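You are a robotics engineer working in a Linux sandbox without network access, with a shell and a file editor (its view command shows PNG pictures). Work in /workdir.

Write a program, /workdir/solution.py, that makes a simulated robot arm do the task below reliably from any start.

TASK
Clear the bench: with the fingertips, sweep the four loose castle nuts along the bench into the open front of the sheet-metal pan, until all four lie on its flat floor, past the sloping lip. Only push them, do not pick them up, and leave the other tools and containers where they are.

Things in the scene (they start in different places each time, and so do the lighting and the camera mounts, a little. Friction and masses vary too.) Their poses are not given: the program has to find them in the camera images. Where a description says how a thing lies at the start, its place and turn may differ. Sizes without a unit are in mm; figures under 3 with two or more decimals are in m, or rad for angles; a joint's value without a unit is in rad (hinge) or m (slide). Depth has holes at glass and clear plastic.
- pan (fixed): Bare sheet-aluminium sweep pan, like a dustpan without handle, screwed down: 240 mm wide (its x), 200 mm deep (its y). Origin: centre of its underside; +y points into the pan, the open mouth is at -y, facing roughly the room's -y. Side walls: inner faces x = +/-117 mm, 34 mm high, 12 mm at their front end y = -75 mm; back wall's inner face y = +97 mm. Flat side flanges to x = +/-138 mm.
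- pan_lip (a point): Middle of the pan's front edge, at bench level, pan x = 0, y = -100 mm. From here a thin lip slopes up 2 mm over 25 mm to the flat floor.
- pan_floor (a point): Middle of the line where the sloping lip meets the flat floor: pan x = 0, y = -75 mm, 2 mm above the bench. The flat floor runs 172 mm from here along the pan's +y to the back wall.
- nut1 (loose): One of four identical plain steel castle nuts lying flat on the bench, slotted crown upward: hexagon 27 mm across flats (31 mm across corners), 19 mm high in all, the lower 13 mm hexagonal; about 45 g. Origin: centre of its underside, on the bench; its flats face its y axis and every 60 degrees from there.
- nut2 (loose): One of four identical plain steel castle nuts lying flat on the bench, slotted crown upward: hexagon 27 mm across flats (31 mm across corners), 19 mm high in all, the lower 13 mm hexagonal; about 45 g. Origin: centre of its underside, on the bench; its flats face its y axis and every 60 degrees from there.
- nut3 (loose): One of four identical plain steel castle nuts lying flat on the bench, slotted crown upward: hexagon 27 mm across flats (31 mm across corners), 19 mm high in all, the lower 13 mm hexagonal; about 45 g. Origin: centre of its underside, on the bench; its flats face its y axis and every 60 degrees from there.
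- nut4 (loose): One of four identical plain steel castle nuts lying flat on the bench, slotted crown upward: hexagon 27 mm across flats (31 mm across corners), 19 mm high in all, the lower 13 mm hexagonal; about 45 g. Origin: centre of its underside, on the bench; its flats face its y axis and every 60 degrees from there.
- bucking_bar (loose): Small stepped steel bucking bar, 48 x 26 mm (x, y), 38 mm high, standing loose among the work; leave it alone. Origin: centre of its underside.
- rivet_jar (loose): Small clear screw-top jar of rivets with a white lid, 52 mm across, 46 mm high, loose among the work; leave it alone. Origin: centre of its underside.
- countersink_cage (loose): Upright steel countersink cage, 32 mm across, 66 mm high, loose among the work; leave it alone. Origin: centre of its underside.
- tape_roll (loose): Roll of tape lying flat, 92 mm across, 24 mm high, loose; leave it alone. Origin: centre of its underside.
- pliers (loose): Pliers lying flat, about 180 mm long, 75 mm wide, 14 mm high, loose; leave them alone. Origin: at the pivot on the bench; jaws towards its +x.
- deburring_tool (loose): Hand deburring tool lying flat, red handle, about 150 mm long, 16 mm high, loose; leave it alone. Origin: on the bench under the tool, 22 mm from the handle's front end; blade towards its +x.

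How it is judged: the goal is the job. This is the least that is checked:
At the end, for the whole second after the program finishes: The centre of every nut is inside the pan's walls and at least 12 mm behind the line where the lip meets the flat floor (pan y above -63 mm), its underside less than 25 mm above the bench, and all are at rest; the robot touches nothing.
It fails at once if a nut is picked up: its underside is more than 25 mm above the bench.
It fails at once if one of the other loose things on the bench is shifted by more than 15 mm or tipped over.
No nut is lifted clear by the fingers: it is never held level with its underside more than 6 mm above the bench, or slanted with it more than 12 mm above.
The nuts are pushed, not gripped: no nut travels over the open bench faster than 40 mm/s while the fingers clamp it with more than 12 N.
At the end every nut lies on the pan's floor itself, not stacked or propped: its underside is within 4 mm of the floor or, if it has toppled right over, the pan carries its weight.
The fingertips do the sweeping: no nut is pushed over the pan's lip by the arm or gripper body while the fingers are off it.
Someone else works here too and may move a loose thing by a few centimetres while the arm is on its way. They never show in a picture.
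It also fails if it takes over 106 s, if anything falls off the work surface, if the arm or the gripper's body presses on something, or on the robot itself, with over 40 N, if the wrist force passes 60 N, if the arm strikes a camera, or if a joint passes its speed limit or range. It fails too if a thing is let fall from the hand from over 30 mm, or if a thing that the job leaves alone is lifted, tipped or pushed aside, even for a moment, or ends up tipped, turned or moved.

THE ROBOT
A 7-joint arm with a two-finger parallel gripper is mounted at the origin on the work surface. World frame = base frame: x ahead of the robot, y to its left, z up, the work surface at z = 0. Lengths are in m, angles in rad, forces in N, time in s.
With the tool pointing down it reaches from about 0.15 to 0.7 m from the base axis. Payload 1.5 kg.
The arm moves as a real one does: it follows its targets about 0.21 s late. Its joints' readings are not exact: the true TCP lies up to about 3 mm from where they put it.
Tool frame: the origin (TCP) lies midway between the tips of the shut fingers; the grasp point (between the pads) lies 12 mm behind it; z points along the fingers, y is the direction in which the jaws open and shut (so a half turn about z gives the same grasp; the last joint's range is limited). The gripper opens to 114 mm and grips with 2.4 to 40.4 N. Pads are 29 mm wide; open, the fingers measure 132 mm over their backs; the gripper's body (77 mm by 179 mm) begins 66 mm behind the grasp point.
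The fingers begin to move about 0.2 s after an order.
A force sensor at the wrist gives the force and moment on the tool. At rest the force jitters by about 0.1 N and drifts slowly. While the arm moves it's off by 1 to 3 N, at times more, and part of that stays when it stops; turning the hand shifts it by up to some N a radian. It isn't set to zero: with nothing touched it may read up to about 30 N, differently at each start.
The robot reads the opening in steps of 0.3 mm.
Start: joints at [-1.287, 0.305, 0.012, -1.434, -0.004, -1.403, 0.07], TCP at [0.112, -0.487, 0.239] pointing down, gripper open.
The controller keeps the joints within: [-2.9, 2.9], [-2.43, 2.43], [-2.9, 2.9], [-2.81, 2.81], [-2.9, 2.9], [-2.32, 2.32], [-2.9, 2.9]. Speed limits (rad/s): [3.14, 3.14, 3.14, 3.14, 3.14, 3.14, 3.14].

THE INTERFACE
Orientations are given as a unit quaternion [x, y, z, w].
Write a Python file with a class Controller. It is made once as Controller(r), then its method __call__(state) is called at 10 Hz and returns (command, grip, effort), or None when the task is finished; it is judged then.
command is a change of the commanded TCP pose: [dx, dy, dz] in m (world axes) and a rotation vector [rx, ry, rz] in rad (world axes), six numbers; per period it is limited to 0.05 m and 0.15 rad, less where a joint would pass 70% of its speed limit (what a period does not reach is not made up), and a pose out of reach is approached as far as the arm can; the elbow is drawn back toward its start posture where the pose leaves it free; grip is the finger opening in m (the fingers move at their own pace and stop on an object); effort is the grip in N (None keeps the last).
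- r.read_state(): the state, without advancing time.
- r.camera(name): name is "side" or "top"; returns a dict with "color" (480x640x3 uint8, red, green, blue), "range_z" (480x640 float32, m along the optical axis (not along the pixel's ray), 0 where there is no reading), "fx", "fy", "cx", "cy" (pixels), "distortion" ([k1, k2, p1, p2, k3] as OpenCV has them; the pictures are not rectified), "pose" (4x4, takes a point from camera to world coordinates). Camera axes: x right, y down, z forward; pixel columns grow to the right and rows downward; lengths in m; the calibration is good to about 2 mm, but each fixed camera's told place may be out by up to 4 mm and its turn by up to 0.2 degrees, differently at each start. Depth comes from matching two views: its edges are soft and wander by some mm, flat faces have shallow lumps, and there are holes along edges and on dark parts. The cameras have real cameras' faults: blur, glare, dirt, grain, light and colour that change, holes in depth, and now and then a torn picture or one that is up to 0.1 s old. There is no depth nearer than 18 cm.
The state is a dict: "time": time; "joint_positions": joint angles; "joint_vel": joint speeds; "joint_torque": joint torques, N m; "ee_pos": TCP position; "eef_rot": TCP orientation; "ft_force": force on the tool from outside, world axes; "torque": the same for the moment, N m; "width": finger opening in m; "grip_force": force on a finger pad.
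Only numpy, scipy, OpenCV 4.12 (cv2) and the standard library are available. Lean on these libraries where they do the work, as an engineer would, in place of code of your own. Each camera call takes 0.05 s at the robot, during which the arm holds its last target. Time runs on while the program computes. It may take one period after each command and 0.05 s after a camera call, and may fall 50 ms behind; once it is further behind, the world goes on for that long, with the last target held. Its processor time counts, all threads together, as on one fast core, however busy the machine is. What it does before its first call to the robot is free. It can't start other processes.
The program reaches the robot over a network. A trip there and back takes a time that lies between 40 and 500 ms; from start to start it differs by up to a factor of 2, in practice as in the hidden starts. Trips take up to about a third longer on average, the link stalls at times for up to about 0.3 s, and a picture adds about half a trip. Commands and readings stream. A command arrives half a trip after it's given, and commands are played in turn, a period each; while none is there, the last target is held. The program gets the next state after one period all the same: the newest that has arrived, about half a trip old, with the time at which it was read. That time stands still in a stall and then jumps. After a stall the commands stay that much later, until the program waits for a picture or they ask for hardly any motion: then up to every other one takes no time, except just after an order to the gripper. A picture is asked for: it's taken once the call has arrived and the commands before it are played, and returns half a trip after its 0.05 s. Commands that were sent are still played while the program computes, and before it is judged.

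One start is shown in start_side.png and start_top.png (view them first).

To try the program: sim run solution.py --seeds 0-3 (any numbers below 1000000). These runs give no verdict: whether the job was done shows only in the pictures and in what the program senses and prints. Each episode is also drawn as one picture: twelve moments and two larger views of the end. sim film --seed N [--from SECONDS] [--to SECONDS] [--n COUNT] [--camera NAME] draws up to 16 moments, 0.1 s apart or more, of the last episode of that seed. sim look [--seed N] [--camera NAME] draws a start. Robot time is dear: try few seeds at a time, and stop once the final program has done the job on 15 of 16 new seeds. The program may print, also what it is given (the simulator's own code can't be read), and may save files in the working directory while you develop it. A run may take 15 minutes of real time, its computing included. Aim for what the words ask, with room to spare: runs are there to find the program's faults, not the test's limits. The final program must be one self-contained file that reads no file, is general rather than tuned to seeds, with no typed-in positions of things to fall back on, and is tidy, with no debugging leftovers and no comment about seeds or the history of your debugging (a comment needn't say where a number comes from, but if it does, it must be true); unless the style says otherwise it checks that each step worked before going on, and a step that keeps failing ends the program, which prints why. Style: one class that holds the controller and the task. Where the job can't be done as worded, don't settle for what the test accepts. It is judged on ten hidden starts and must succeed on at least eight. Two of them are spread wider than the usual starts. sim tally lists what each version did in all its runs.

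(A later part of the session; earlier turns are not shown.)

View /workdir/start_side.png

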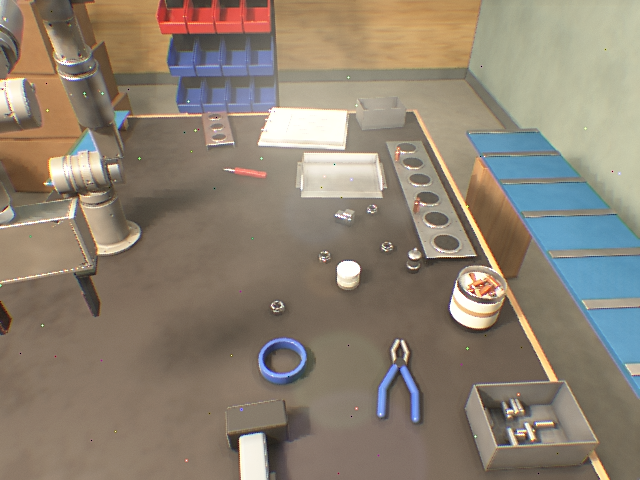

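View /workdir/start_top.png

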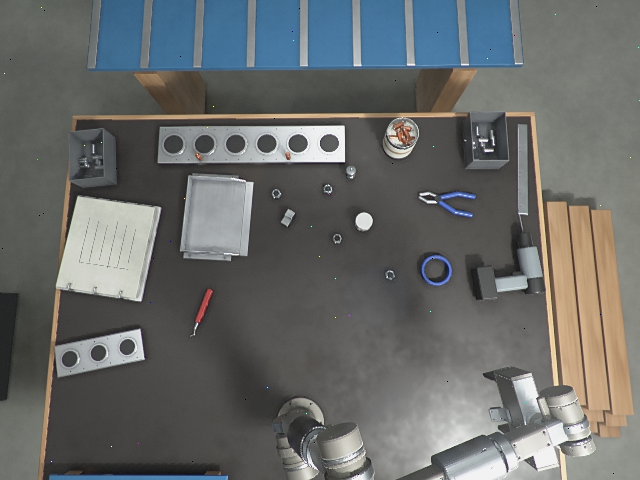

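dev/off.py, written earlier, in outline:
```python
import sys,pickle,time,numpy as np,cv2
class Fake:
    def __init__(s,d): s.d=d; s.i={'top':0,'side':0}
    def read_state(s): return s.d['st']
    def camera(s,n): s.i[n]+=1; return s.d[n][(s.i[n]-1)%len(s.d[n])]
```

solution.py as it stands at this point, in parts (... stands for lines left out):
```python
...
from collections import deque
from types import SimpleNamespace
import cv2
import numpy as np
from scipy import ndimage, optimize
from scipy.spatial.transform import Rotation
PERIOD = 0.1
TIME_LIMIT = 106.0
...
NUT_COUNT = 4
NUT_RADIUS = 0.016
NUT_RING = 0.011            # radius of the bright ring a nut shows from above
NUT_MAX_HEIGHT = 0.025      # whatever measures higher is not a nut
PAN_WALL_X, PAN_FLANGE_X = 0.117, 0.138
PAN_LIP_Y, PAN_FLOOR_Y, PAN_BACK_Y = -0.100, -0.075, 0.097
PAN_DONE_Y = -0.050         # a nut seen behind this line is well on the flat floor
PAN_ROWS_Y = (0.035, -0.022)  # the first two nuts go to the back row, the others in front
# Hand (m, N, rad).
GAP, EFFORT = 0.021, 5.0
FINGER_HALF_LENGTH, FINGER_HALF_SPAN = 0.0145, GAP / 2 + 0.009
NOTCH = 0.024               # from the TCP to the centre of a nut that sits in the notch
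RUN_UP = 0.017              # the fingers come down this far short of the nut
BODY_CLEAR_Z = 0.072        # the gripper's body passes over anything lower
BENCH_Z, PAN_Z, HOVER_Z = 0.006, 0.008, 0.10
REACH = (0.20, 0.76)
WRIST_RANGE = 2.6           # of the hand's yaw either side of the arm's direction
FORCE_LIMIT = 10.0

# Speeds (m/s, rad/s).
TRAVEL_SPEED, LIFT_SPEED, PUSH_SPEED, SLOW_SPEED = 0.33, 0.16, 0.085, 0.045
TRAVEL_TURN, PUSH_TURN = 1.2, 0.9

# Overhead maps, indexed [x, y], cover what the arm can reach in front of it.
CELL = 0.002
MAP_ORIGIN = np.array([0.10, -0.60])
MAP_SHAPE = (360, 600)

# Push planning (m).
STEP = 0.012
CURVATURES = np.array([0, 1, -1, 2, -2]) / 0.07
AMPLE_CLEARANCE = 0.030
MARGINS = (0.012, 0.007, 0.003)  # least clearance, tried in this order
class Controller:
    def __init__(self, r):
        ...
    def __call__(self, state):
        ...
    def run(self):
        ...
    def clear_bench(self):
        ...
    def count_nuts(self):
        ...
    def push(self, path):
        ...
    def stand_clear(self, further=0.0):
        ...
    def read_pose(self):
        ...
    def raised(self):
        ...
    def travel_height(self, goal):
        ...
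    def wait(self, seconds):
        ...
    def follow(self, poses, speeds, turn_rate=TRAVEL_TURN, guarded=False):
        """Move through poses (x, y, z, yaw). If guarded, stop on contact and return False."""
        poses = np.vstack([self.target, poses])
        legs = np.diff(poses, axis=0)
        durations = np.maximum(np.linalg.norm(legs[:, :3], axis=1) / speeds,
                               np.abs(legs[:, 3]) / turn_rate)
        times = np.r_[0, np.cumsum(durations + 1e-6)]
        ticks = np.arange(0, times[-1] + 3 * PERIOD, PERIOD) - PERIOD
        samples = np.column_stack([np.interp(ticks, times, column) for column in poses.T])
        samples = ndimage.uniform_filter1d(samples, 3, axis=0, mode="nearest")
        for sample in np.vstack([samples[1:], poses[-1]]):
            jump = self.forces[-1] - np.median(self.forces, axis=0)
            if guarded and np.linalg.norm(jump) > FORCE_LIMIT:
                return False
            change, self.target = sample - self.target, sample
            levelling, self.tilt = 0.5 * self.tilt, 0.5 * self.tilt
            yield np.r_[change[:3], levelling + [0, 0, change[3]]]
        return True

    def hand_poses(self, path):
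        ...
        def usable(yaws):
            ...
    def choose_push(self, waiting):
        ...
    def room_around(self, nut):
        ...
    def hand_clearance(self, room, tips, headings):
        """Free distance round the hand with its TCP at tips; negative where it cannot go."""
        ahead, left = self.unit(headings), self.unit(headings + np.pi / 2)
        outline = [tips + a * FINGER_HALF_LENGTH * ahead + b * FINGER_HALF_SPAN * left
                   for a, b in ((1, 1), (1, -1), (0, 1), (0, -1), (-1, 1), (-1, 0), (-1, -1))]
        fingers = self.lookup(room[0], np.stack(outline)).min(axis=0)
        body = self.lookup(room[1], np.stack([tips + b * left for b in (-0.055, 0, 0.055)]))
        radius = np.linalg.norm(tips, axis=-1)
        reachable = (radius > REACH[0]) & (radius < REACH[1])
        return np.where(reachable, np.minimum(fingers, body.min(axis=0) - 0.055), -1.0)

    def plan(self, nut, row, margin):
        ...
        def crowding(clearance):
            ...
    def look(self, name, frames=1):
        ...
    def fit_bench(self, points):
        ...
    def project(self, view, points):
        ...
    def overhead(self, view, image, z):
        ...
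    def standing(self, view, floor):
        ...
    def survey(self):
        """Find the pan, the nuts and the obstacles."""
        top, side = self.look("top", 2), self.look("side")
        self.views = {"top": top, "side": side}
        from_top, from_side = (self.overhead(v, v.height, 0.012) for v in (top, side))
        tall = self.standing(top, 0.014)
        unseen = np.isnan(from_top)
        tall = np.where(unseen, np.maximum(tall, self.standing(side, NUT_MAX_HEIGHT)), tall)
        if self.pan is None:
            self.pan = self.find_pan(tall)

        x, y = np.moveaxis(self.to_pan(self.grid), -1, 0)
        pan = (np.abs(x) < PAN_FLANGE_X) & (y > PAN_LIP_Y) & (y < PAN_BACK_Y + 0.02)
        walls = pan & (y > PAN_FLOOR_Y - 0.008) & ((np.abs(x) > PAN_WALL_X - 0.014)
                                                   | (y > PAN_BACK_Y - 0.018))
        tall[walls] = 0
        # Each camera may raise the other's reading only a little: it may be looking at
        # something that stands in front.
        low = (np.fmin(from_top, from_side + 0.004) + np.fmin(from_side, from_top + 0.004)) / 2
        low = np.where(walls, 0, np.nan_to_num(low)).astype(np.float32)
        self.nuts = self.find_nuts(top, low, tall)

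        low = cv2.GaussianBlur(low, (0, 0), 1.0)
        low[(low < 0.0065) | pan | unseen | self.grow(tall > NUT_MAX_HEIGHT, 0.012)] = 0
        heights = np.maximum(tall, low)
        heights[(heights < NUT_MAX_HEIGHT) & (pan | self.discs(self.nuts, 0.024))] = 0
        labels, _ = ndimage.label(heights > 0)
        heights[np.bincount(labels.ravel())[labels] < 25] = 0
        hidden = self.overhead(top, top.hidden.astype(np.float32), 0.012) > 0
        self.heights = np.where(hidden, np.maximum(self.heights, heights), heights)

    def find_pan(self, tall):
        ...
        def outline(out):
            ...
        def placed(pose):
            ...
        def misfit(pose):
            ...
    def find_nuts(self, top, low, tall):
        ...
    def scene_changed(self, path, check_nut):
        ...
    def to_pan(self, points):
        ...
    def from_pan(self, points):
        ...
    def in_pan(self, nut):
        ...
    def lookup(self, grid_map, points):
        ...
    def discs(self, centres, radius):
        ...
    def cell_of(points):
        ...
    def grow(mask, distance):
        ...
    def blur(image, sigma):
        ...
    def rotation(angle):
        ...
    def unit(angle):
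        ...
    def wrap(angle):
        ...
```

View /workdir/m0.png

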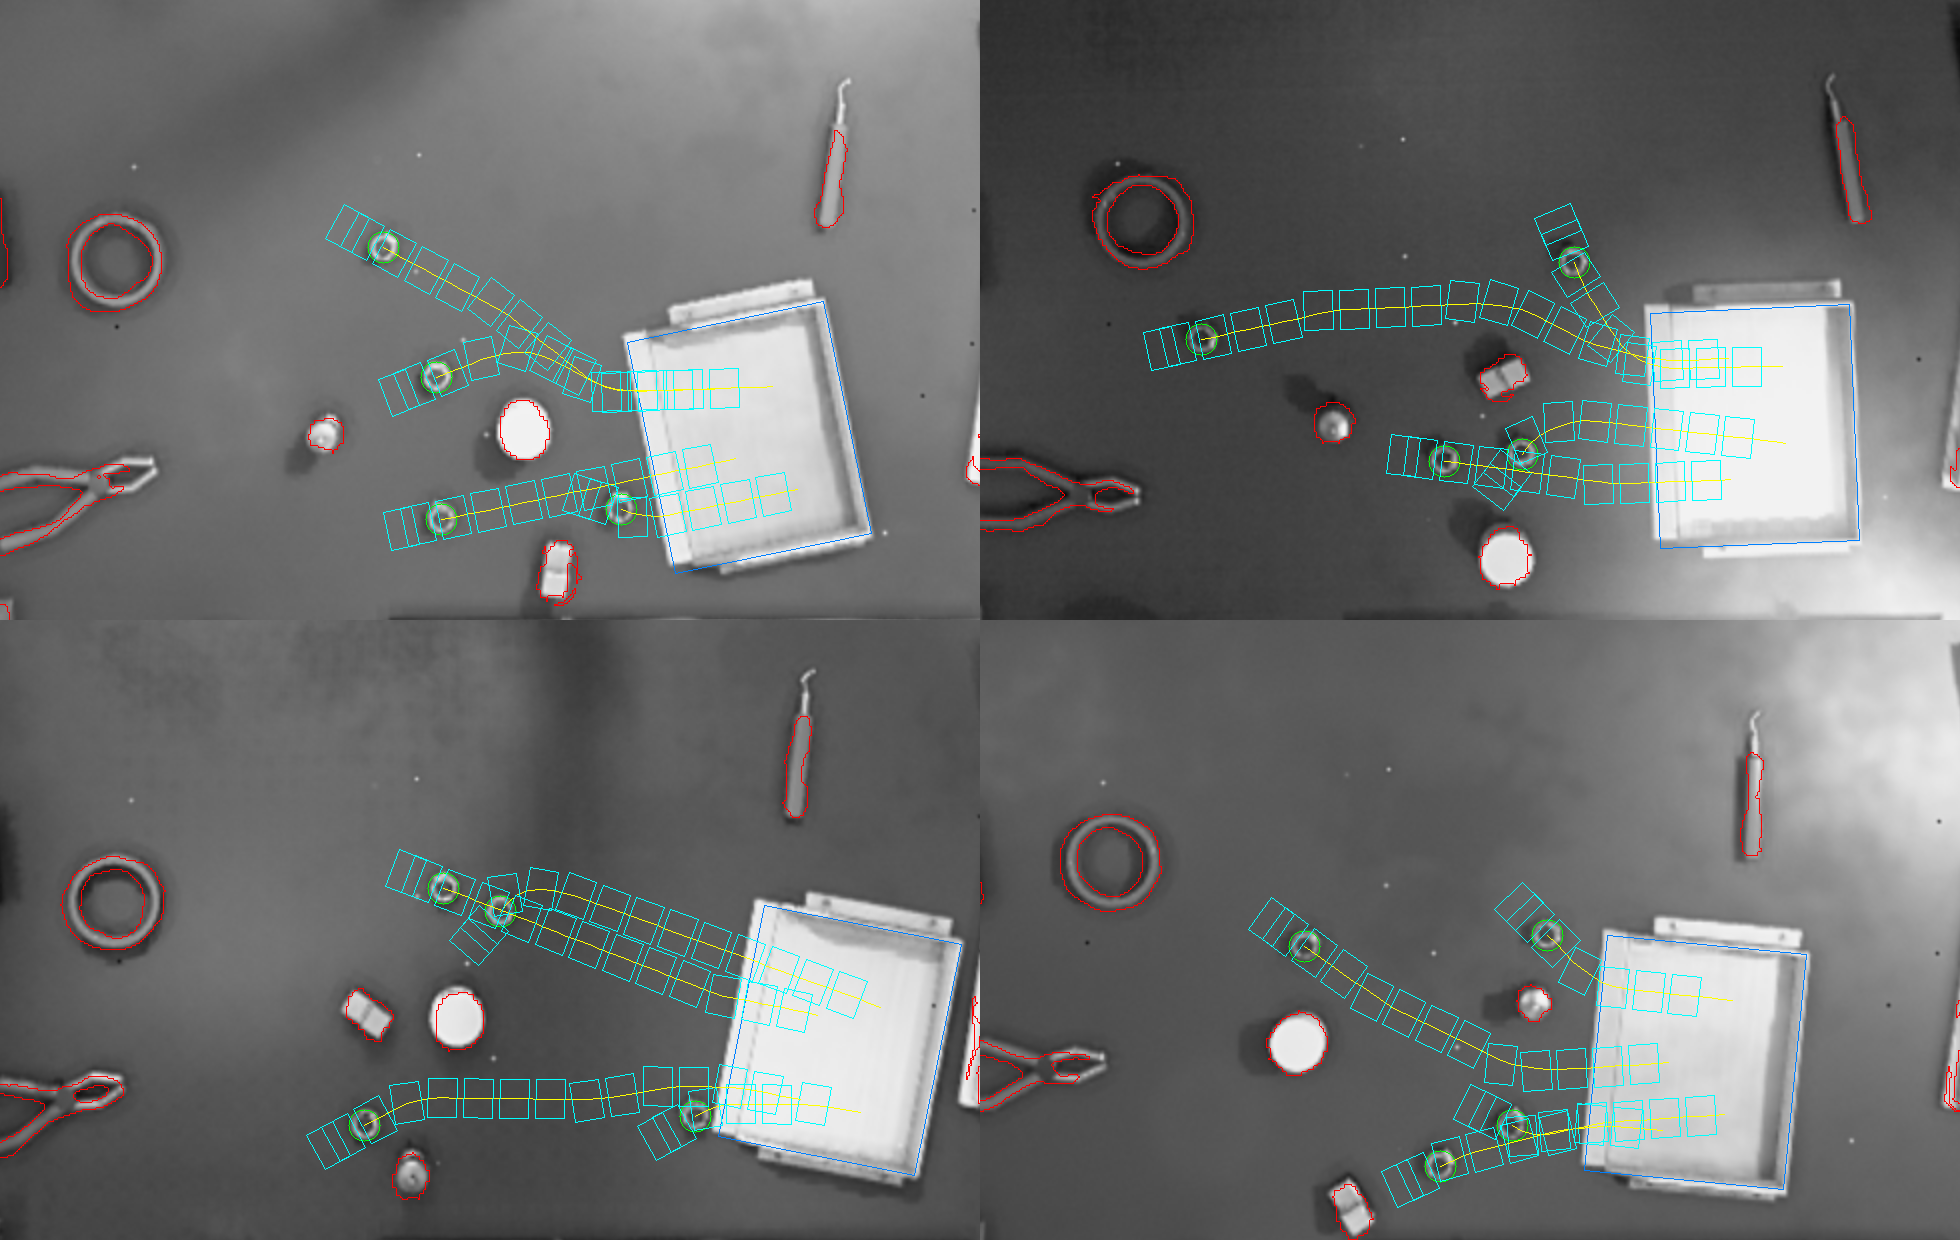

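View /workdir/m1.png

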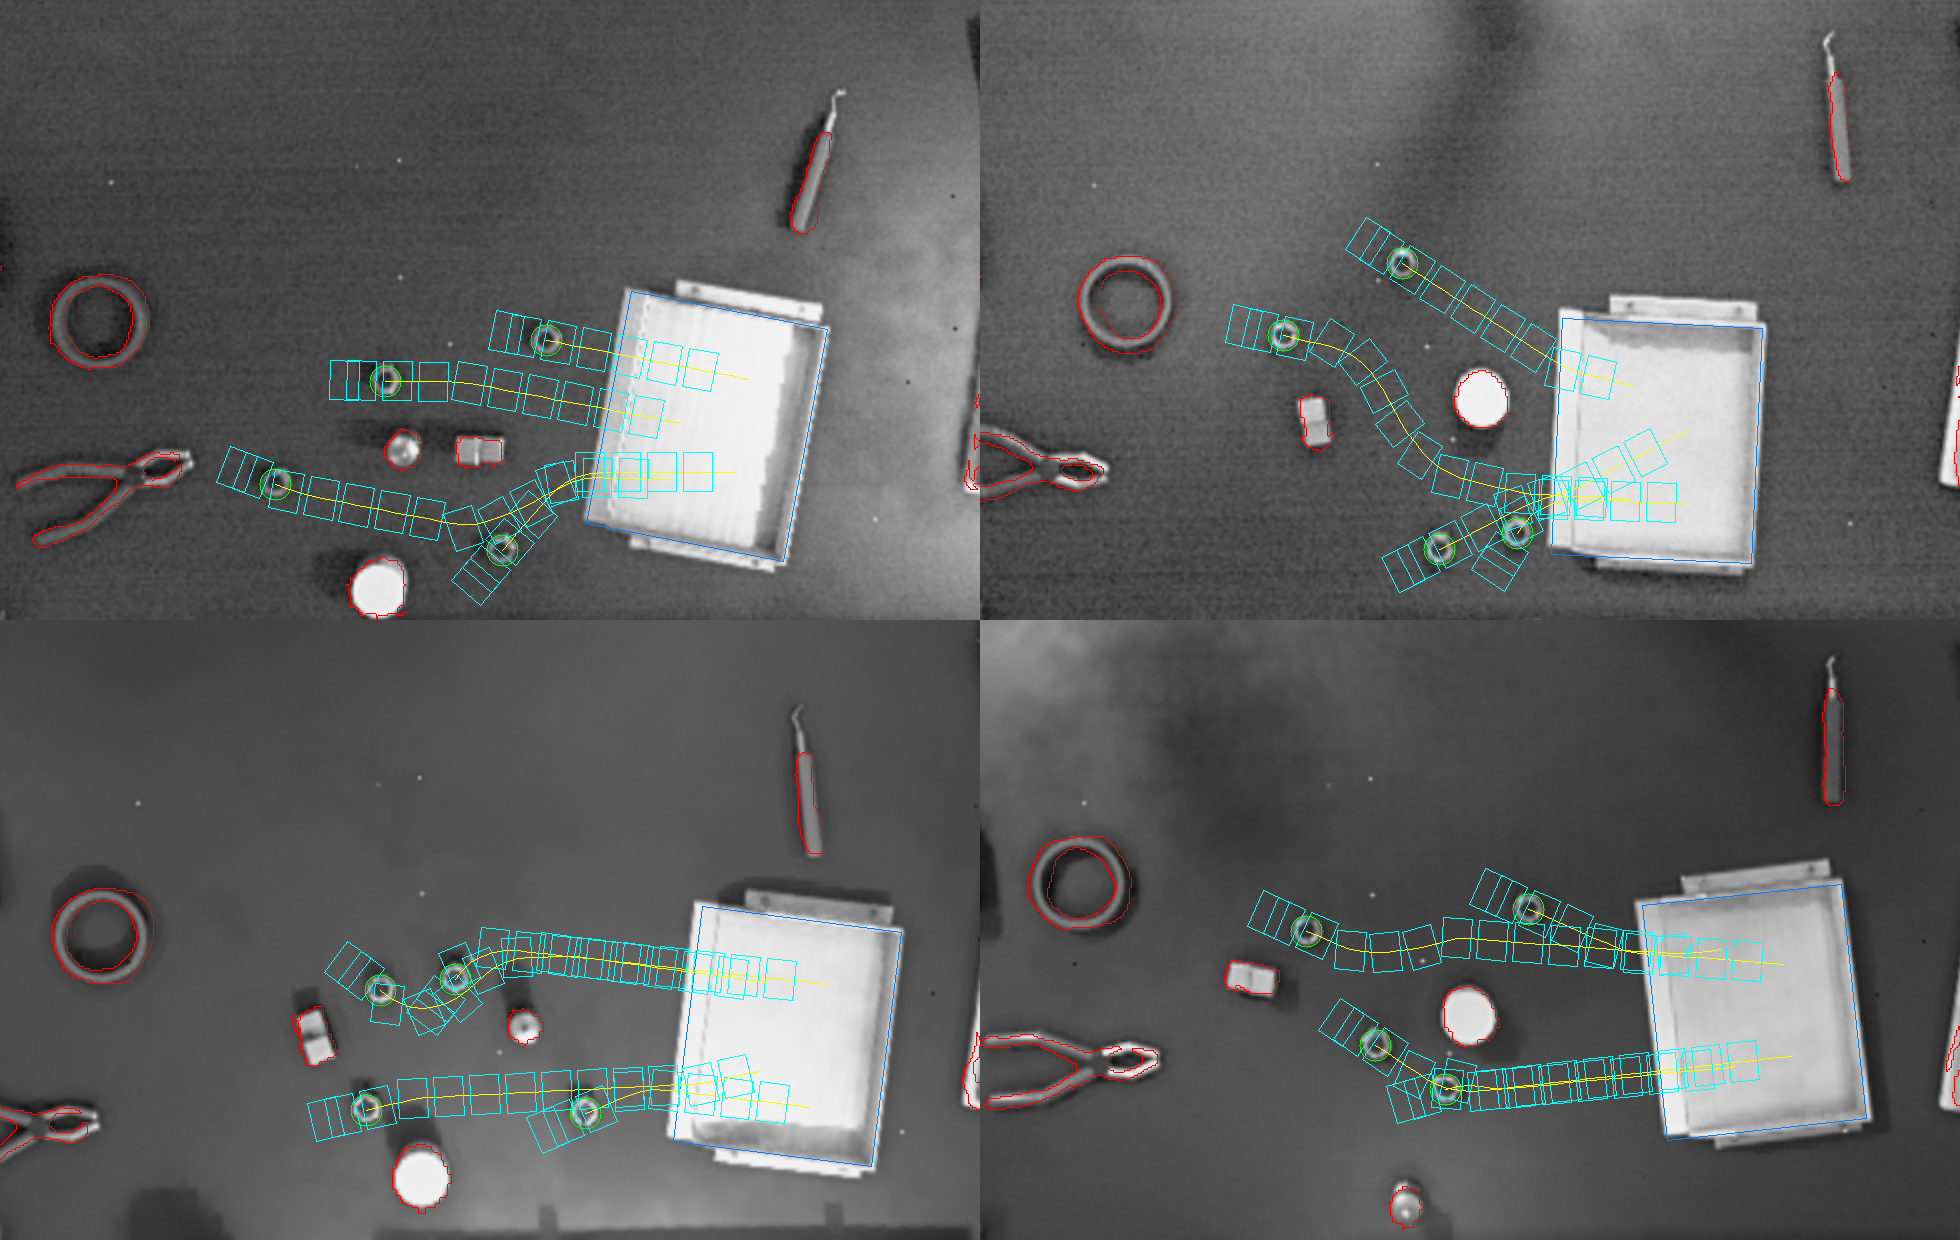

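```bash
cd /workdir; df -h . | tail -1; python3 - <<'E'
s=open('solution.py').read()
s=s.replace("MAP_SHAPE = (360, 600)","MAP_SHAPE = (390, 600)")
s=s.replace('''        poses = np.vstack([self.target, poses])
        legs = np.diff(poses, axis=0)
        durations = np.maximum(np.linalg.norm(legs[:, :3], axis=1) / speeds,
                               np.abs(legs[:, 3]) / turn_rate)
''','''        speeds = np.repeat(np.broadcast_to(speeds, len(poses)), 8)
        corners = np.vstack([self.target, poses])
        pieces = np.linspace(corners[:-1], corners[1:], 8, endpoint=False, axis=1)
        poses = np.vstack([pieces.reshape(-1, 4), corners[-1]])
        legs = np.diff(poses, axis=0)
        # Near full stretch the elbow must turn fast for a little more reach.
        radius = np.hypot(poses[:, 0], poses[:, 1])
        outward_speeds = np.interp(radius[1:], [0.6, REACH[1]], [TRAVEL_SPEED, 0.09])
        durations = np.max([np.linalg.norm(legs[:, :3], axis=1) / speeds,
                            np.abs(np.diff(radius)) / outward_speeds,
                            np.abs(legs[:, 3]) / turn_rate], axis=0)
''')
s=s.replace('''        heights = np.maximum(tall, low)
''','''        heights = np.maximum(tall, cv2.dilate(low, np.ones((3, 3), np.uint8)))
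''').replace("self.discs(self.nuts, 0.024)","self.discs(self.nuts, 0.026)").replace("[labels] < 25]","[labels] < 40]")
s=s.replace('''        return np.where(reachable, np.minimum(fingers, body.min(axis=0) - 0.055), -1.0)''','''        return np.where(reachable, np.minimum(fingers, body.min(axis=0) - 0.055), -1.0)''')
s=s.replace('''        radius = np.linalg.norm(tips, axis=-1)
        reachable = (radius > REACH[0]) & (radius < REACH[1])
        return np.where(reachable, np.minimum(fingers, body.min(axis=0) - 0.055), -1.0)''','''        radius = np.linalg.norm(tips, axis=-1)
        return np.min([fingers, body.min(axis=0) - 0.055, radius - REACH[0], REACH[1] - radius],
                      axis=0)''').replace("REACH = (0.20, 0.76)","REACH = (0.19, 0.77)")
s=s.replace("Free distance round the hand with its TCP at tips; negative where it cannot go.","Distance from the hand, with its TCP at tips, to obstacles or the end of its reach.")
open('solution.py','w').write(s)
E
cat > dev/wrap.py <<'E'

import pickle
_Base = Controller
class _Rec:
    def __init__(s, r): s.r=r; s.shots=[]
    def read_state(s): return s.r.read_state()
    def camera(s, n):
        c=s.r.camera(n); s.shots.append((n,c,s.r.read_state())); return c
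class Controller(_Base):
    def __init__(s, r):
        s.rec=_Rec(r); s.log=[]; s.ev=[]; super().__init__(s.rec)
    def survey(s):
        k=len(s.rec.shots); super().survey(); s.ev.append(('survey',k,[n.copy() for n in s.nuts],s.pan.copy()))
        print('%.1f nuts(pan mm)'%s.state['time'],' '.join('(%d,%d)'%tuple(s.to_pan(n)*1e3) for n in sorted(s.nuts,key=lambda n:n[1])))
    def choose_push(s,w):
        p=super().choose_push(w); n=min(w,key=lambda n:np.linalg.norm(n-p[0,:2])); room=s.room_around(n)
        s.ev.append(('path',p)); print('   push (%d,%d)->(%d,%d)'%(*s.to_pan(p[0,:2])*1e3,*s.to_pan(p[-1,:2])*1e3),'clear %d'%(1e3*s.hand_clearance(room,p[:,:2]-NOTCH*s.unit(p[:,2]),p[:,2]).min()),'head %d..%d'%(np.degrees(p[:,2].min()),np.degrees(p[:,2].max()))); return p
    def scene_changed(s,path,check_nut):
        k=len(s.rec.shots); c=super().scene_changed(path,check_nut); s.ev.append(('check',k,check_nut,c))
        if c: print('   %.1f changed'%s.state['time'],check_nut)
        return c
    def __call__(s, st):
        c=super().__call__(st); s.log.append((st,s.target.copy()))
        if c is None:
            name='/workdir/data/r_%d.pk'%int(abs(s.rec.shots[0][1]['pose'][0,3])*1e5); print(name)
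            pickle.dump(dict(shots=s.rec.shots,log=s.log,ev=s.ev),open(name,'wb'))
        return c
E
cat solution.py dev/wrap.py > dev/t.py; sim run dev/t.py --seeds 1-2
```

```text
/dev/vda        252G  2.0G   80G   3% /
seed 1: ran (58.23 s, 0.7 s of it while the program computed)
  peaks (forces smoothed over 0.04 s; joint_speed as a share of its limit): {'wrist_N': 1.83, 'joint_speed': 0.3}
  printed:
    1.1 nuts(pan mm) (-261,-318) (129,-387) (-123,-293) (16,-318)
       push (-123,-293)->(-45,29) clear 29 head 52..111
    15.8 nuts(pan mm) (-261,-318) (16,-318) (43,-140) (214,23)
    Trying again: the nut did not arrive in the pan.
       push (43,-140)->(59,36) clear 32 head 71..101
    27.1 nuts(pan mm) (-261,-318) (16,-318) (-49,34) (56,40)
       push (16,-318)->(20,-18) clear 19 head 92..101
    40.6 nuts(pan mm) (-261,-318) (149,-244) (15,-16) (275,129)
    Trying again: the nut did not arrive in the pan.
       push (-261,-318)->(-41,35) clear 26 head 51..91
    55.6 nuts(pan mm) (17,-18) (231,116) (15,235) (100,250)
    Trying again: the nut did not arrive in the pan.
    Stopped: no nut can be pushed to the pan without touching something else.
    /workdir/data/r_31417.pk
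seed 2: ran (61.58 s, 0.69 s of it while the program computed)
  peaks (forces smoothed over 0.04 s; joint_speed as a share of its limit): {'wrist_N': 3.1, 'joint_speed': 0.37}; upsets: ['nut1 was moved 19 mm at 3.5 s']
  printed:
    1.3 nuts(pan mm) (133,-414) (12,-325) (158,-179) (-56,-173)
       push (-56,-173)->(-56,30) clear 41 head 79..79
    14.4 nuts(pan mm) (133,-414) (30,-331) (158,-180) (-438,220)
    Trying again: the nut did not arrive in the pan.
       push (158,-180)->(53,33) clear 19 head 90..139
    27.9 nuts(pan mm) (133,-414) (30,-331) (52,37) (-467,288)
       push (30,-331)->(-50,29) clear 20 head 90..109
    42.7 nuts(pan mm) (152,-558) (133,-414) (54,35)
       push (133,-414)->(60,-26) clear 21 head 69..118
    58.9 nuts(pan mm) (52,37) (-248,67) (-439,226) (-55,351)
    Trying again: the nut did not arrive in the pan.
    Stopped: no nut can be pushed to the pan without touching something else.
    /workdir/data/r_32385.pk
seed 1 drawn, picture: /workdir/pics/film_11_1.png
seed 2 drawn, picture: /workdir/pics/film_11_2.png
2 run
```

```bash
cd /workdir; cat > dev/rep.py <<'E'
from off import *
class Play:
    def __init__(s,sh): s.sh=sh; s.k=0; s.st=sh[0][2]
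    def read_state(s): return s.st
    def camera(s,n):
        while s.sh[s.k][0]!=n: s.k+=1
        m,c,s.st=s.sh[s.k]; s.k+=1; return c
cm=lambda h:cv2.applyColorMap(np.clip((np.nan_to_num(h,nan=-1)+.005)/.035*255,0,255).astype(np.uint8),cv2.COLORMAP_TURBO)
if __name__=='__main__':
  d=pickle.load(open(sys.argv[1],'rb')); r=Play(d['shots']); c=S.Controller(r); rows=[]
  for e in d['ev']:
    if e[0]=='survey':
        r.k=e[1]; c.survey(); print([(c.to_pan(n)*1e3).round().tolist() for n in c.nuts])
        t,s=c.views['top'],c.views['side']
        g=[cv2.cvtColor(np.nan_to_num(c.overhead(v,v.gray,.015)).astype(np.uint8),cv2.COLOR_GRAY2BGR) for v in(t,s)]
        g[0][c.heights>0,2]=255
        ims=[g[0],cm(c.overhead(t,t.height,.012)),cm(c.overhead(s,s.height,.012)),g[1]]
        for im in ims:
            for n in c.nuts: i,j=c.cell_of(n); cv2.circle(im,(int(j),int(i)),14,(255,255,255),1)
        rows.append(np.hstack([im[:,100:] for im in ims]))
  cv2.imwrite('m.png',np.vstack(rows[:6]))
E
python3 dev/rep.py data/r_31417.pk; cp m.png m1.png; python3 dev/rep.py data/r_32385.pk
```

View /workdir/m1.png

View /workdir/m.png

```text
[[-124.0, -294.0], [-262.0, -319.0], [17.0, -318.0], [130.0, -388.0]]
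[[-261.0, -319.0], [16.0, -318.0], [214.0, 24.0], [43.0, -141.0]]
[[16.0, -318.0], [-261.0, -319.0], [56.0, 41.0], [-49.0, 34.0]]
[[-262.0, -319.0], [150.0, -245.0], [275.0, 129.0], [16.0, -16.0]]
[[232.0, 116.0], [100.0, 250.0], [16.0, 235.0], [17.0, -19.0]]
[[13.0, -325.0], [134.0, -415.0], [159.0, -180.0], [-56.0, -174.0]]
[[30.0, -332.0], [159.0, -180.0], [134.0, -415.0], [-439.0, 220.0]]
[[134.0, -415.0], [30.0, -332.0], [-467.0, 288.0], [52.0, 37.0]]
[[134.0, -415.0], [153.0, -558.0], [55.0, 36.0]]
[[-440.0, 226.0], [-56.0, 351.0], [52.0, 37.0], [-248.0, 68.0]]
```

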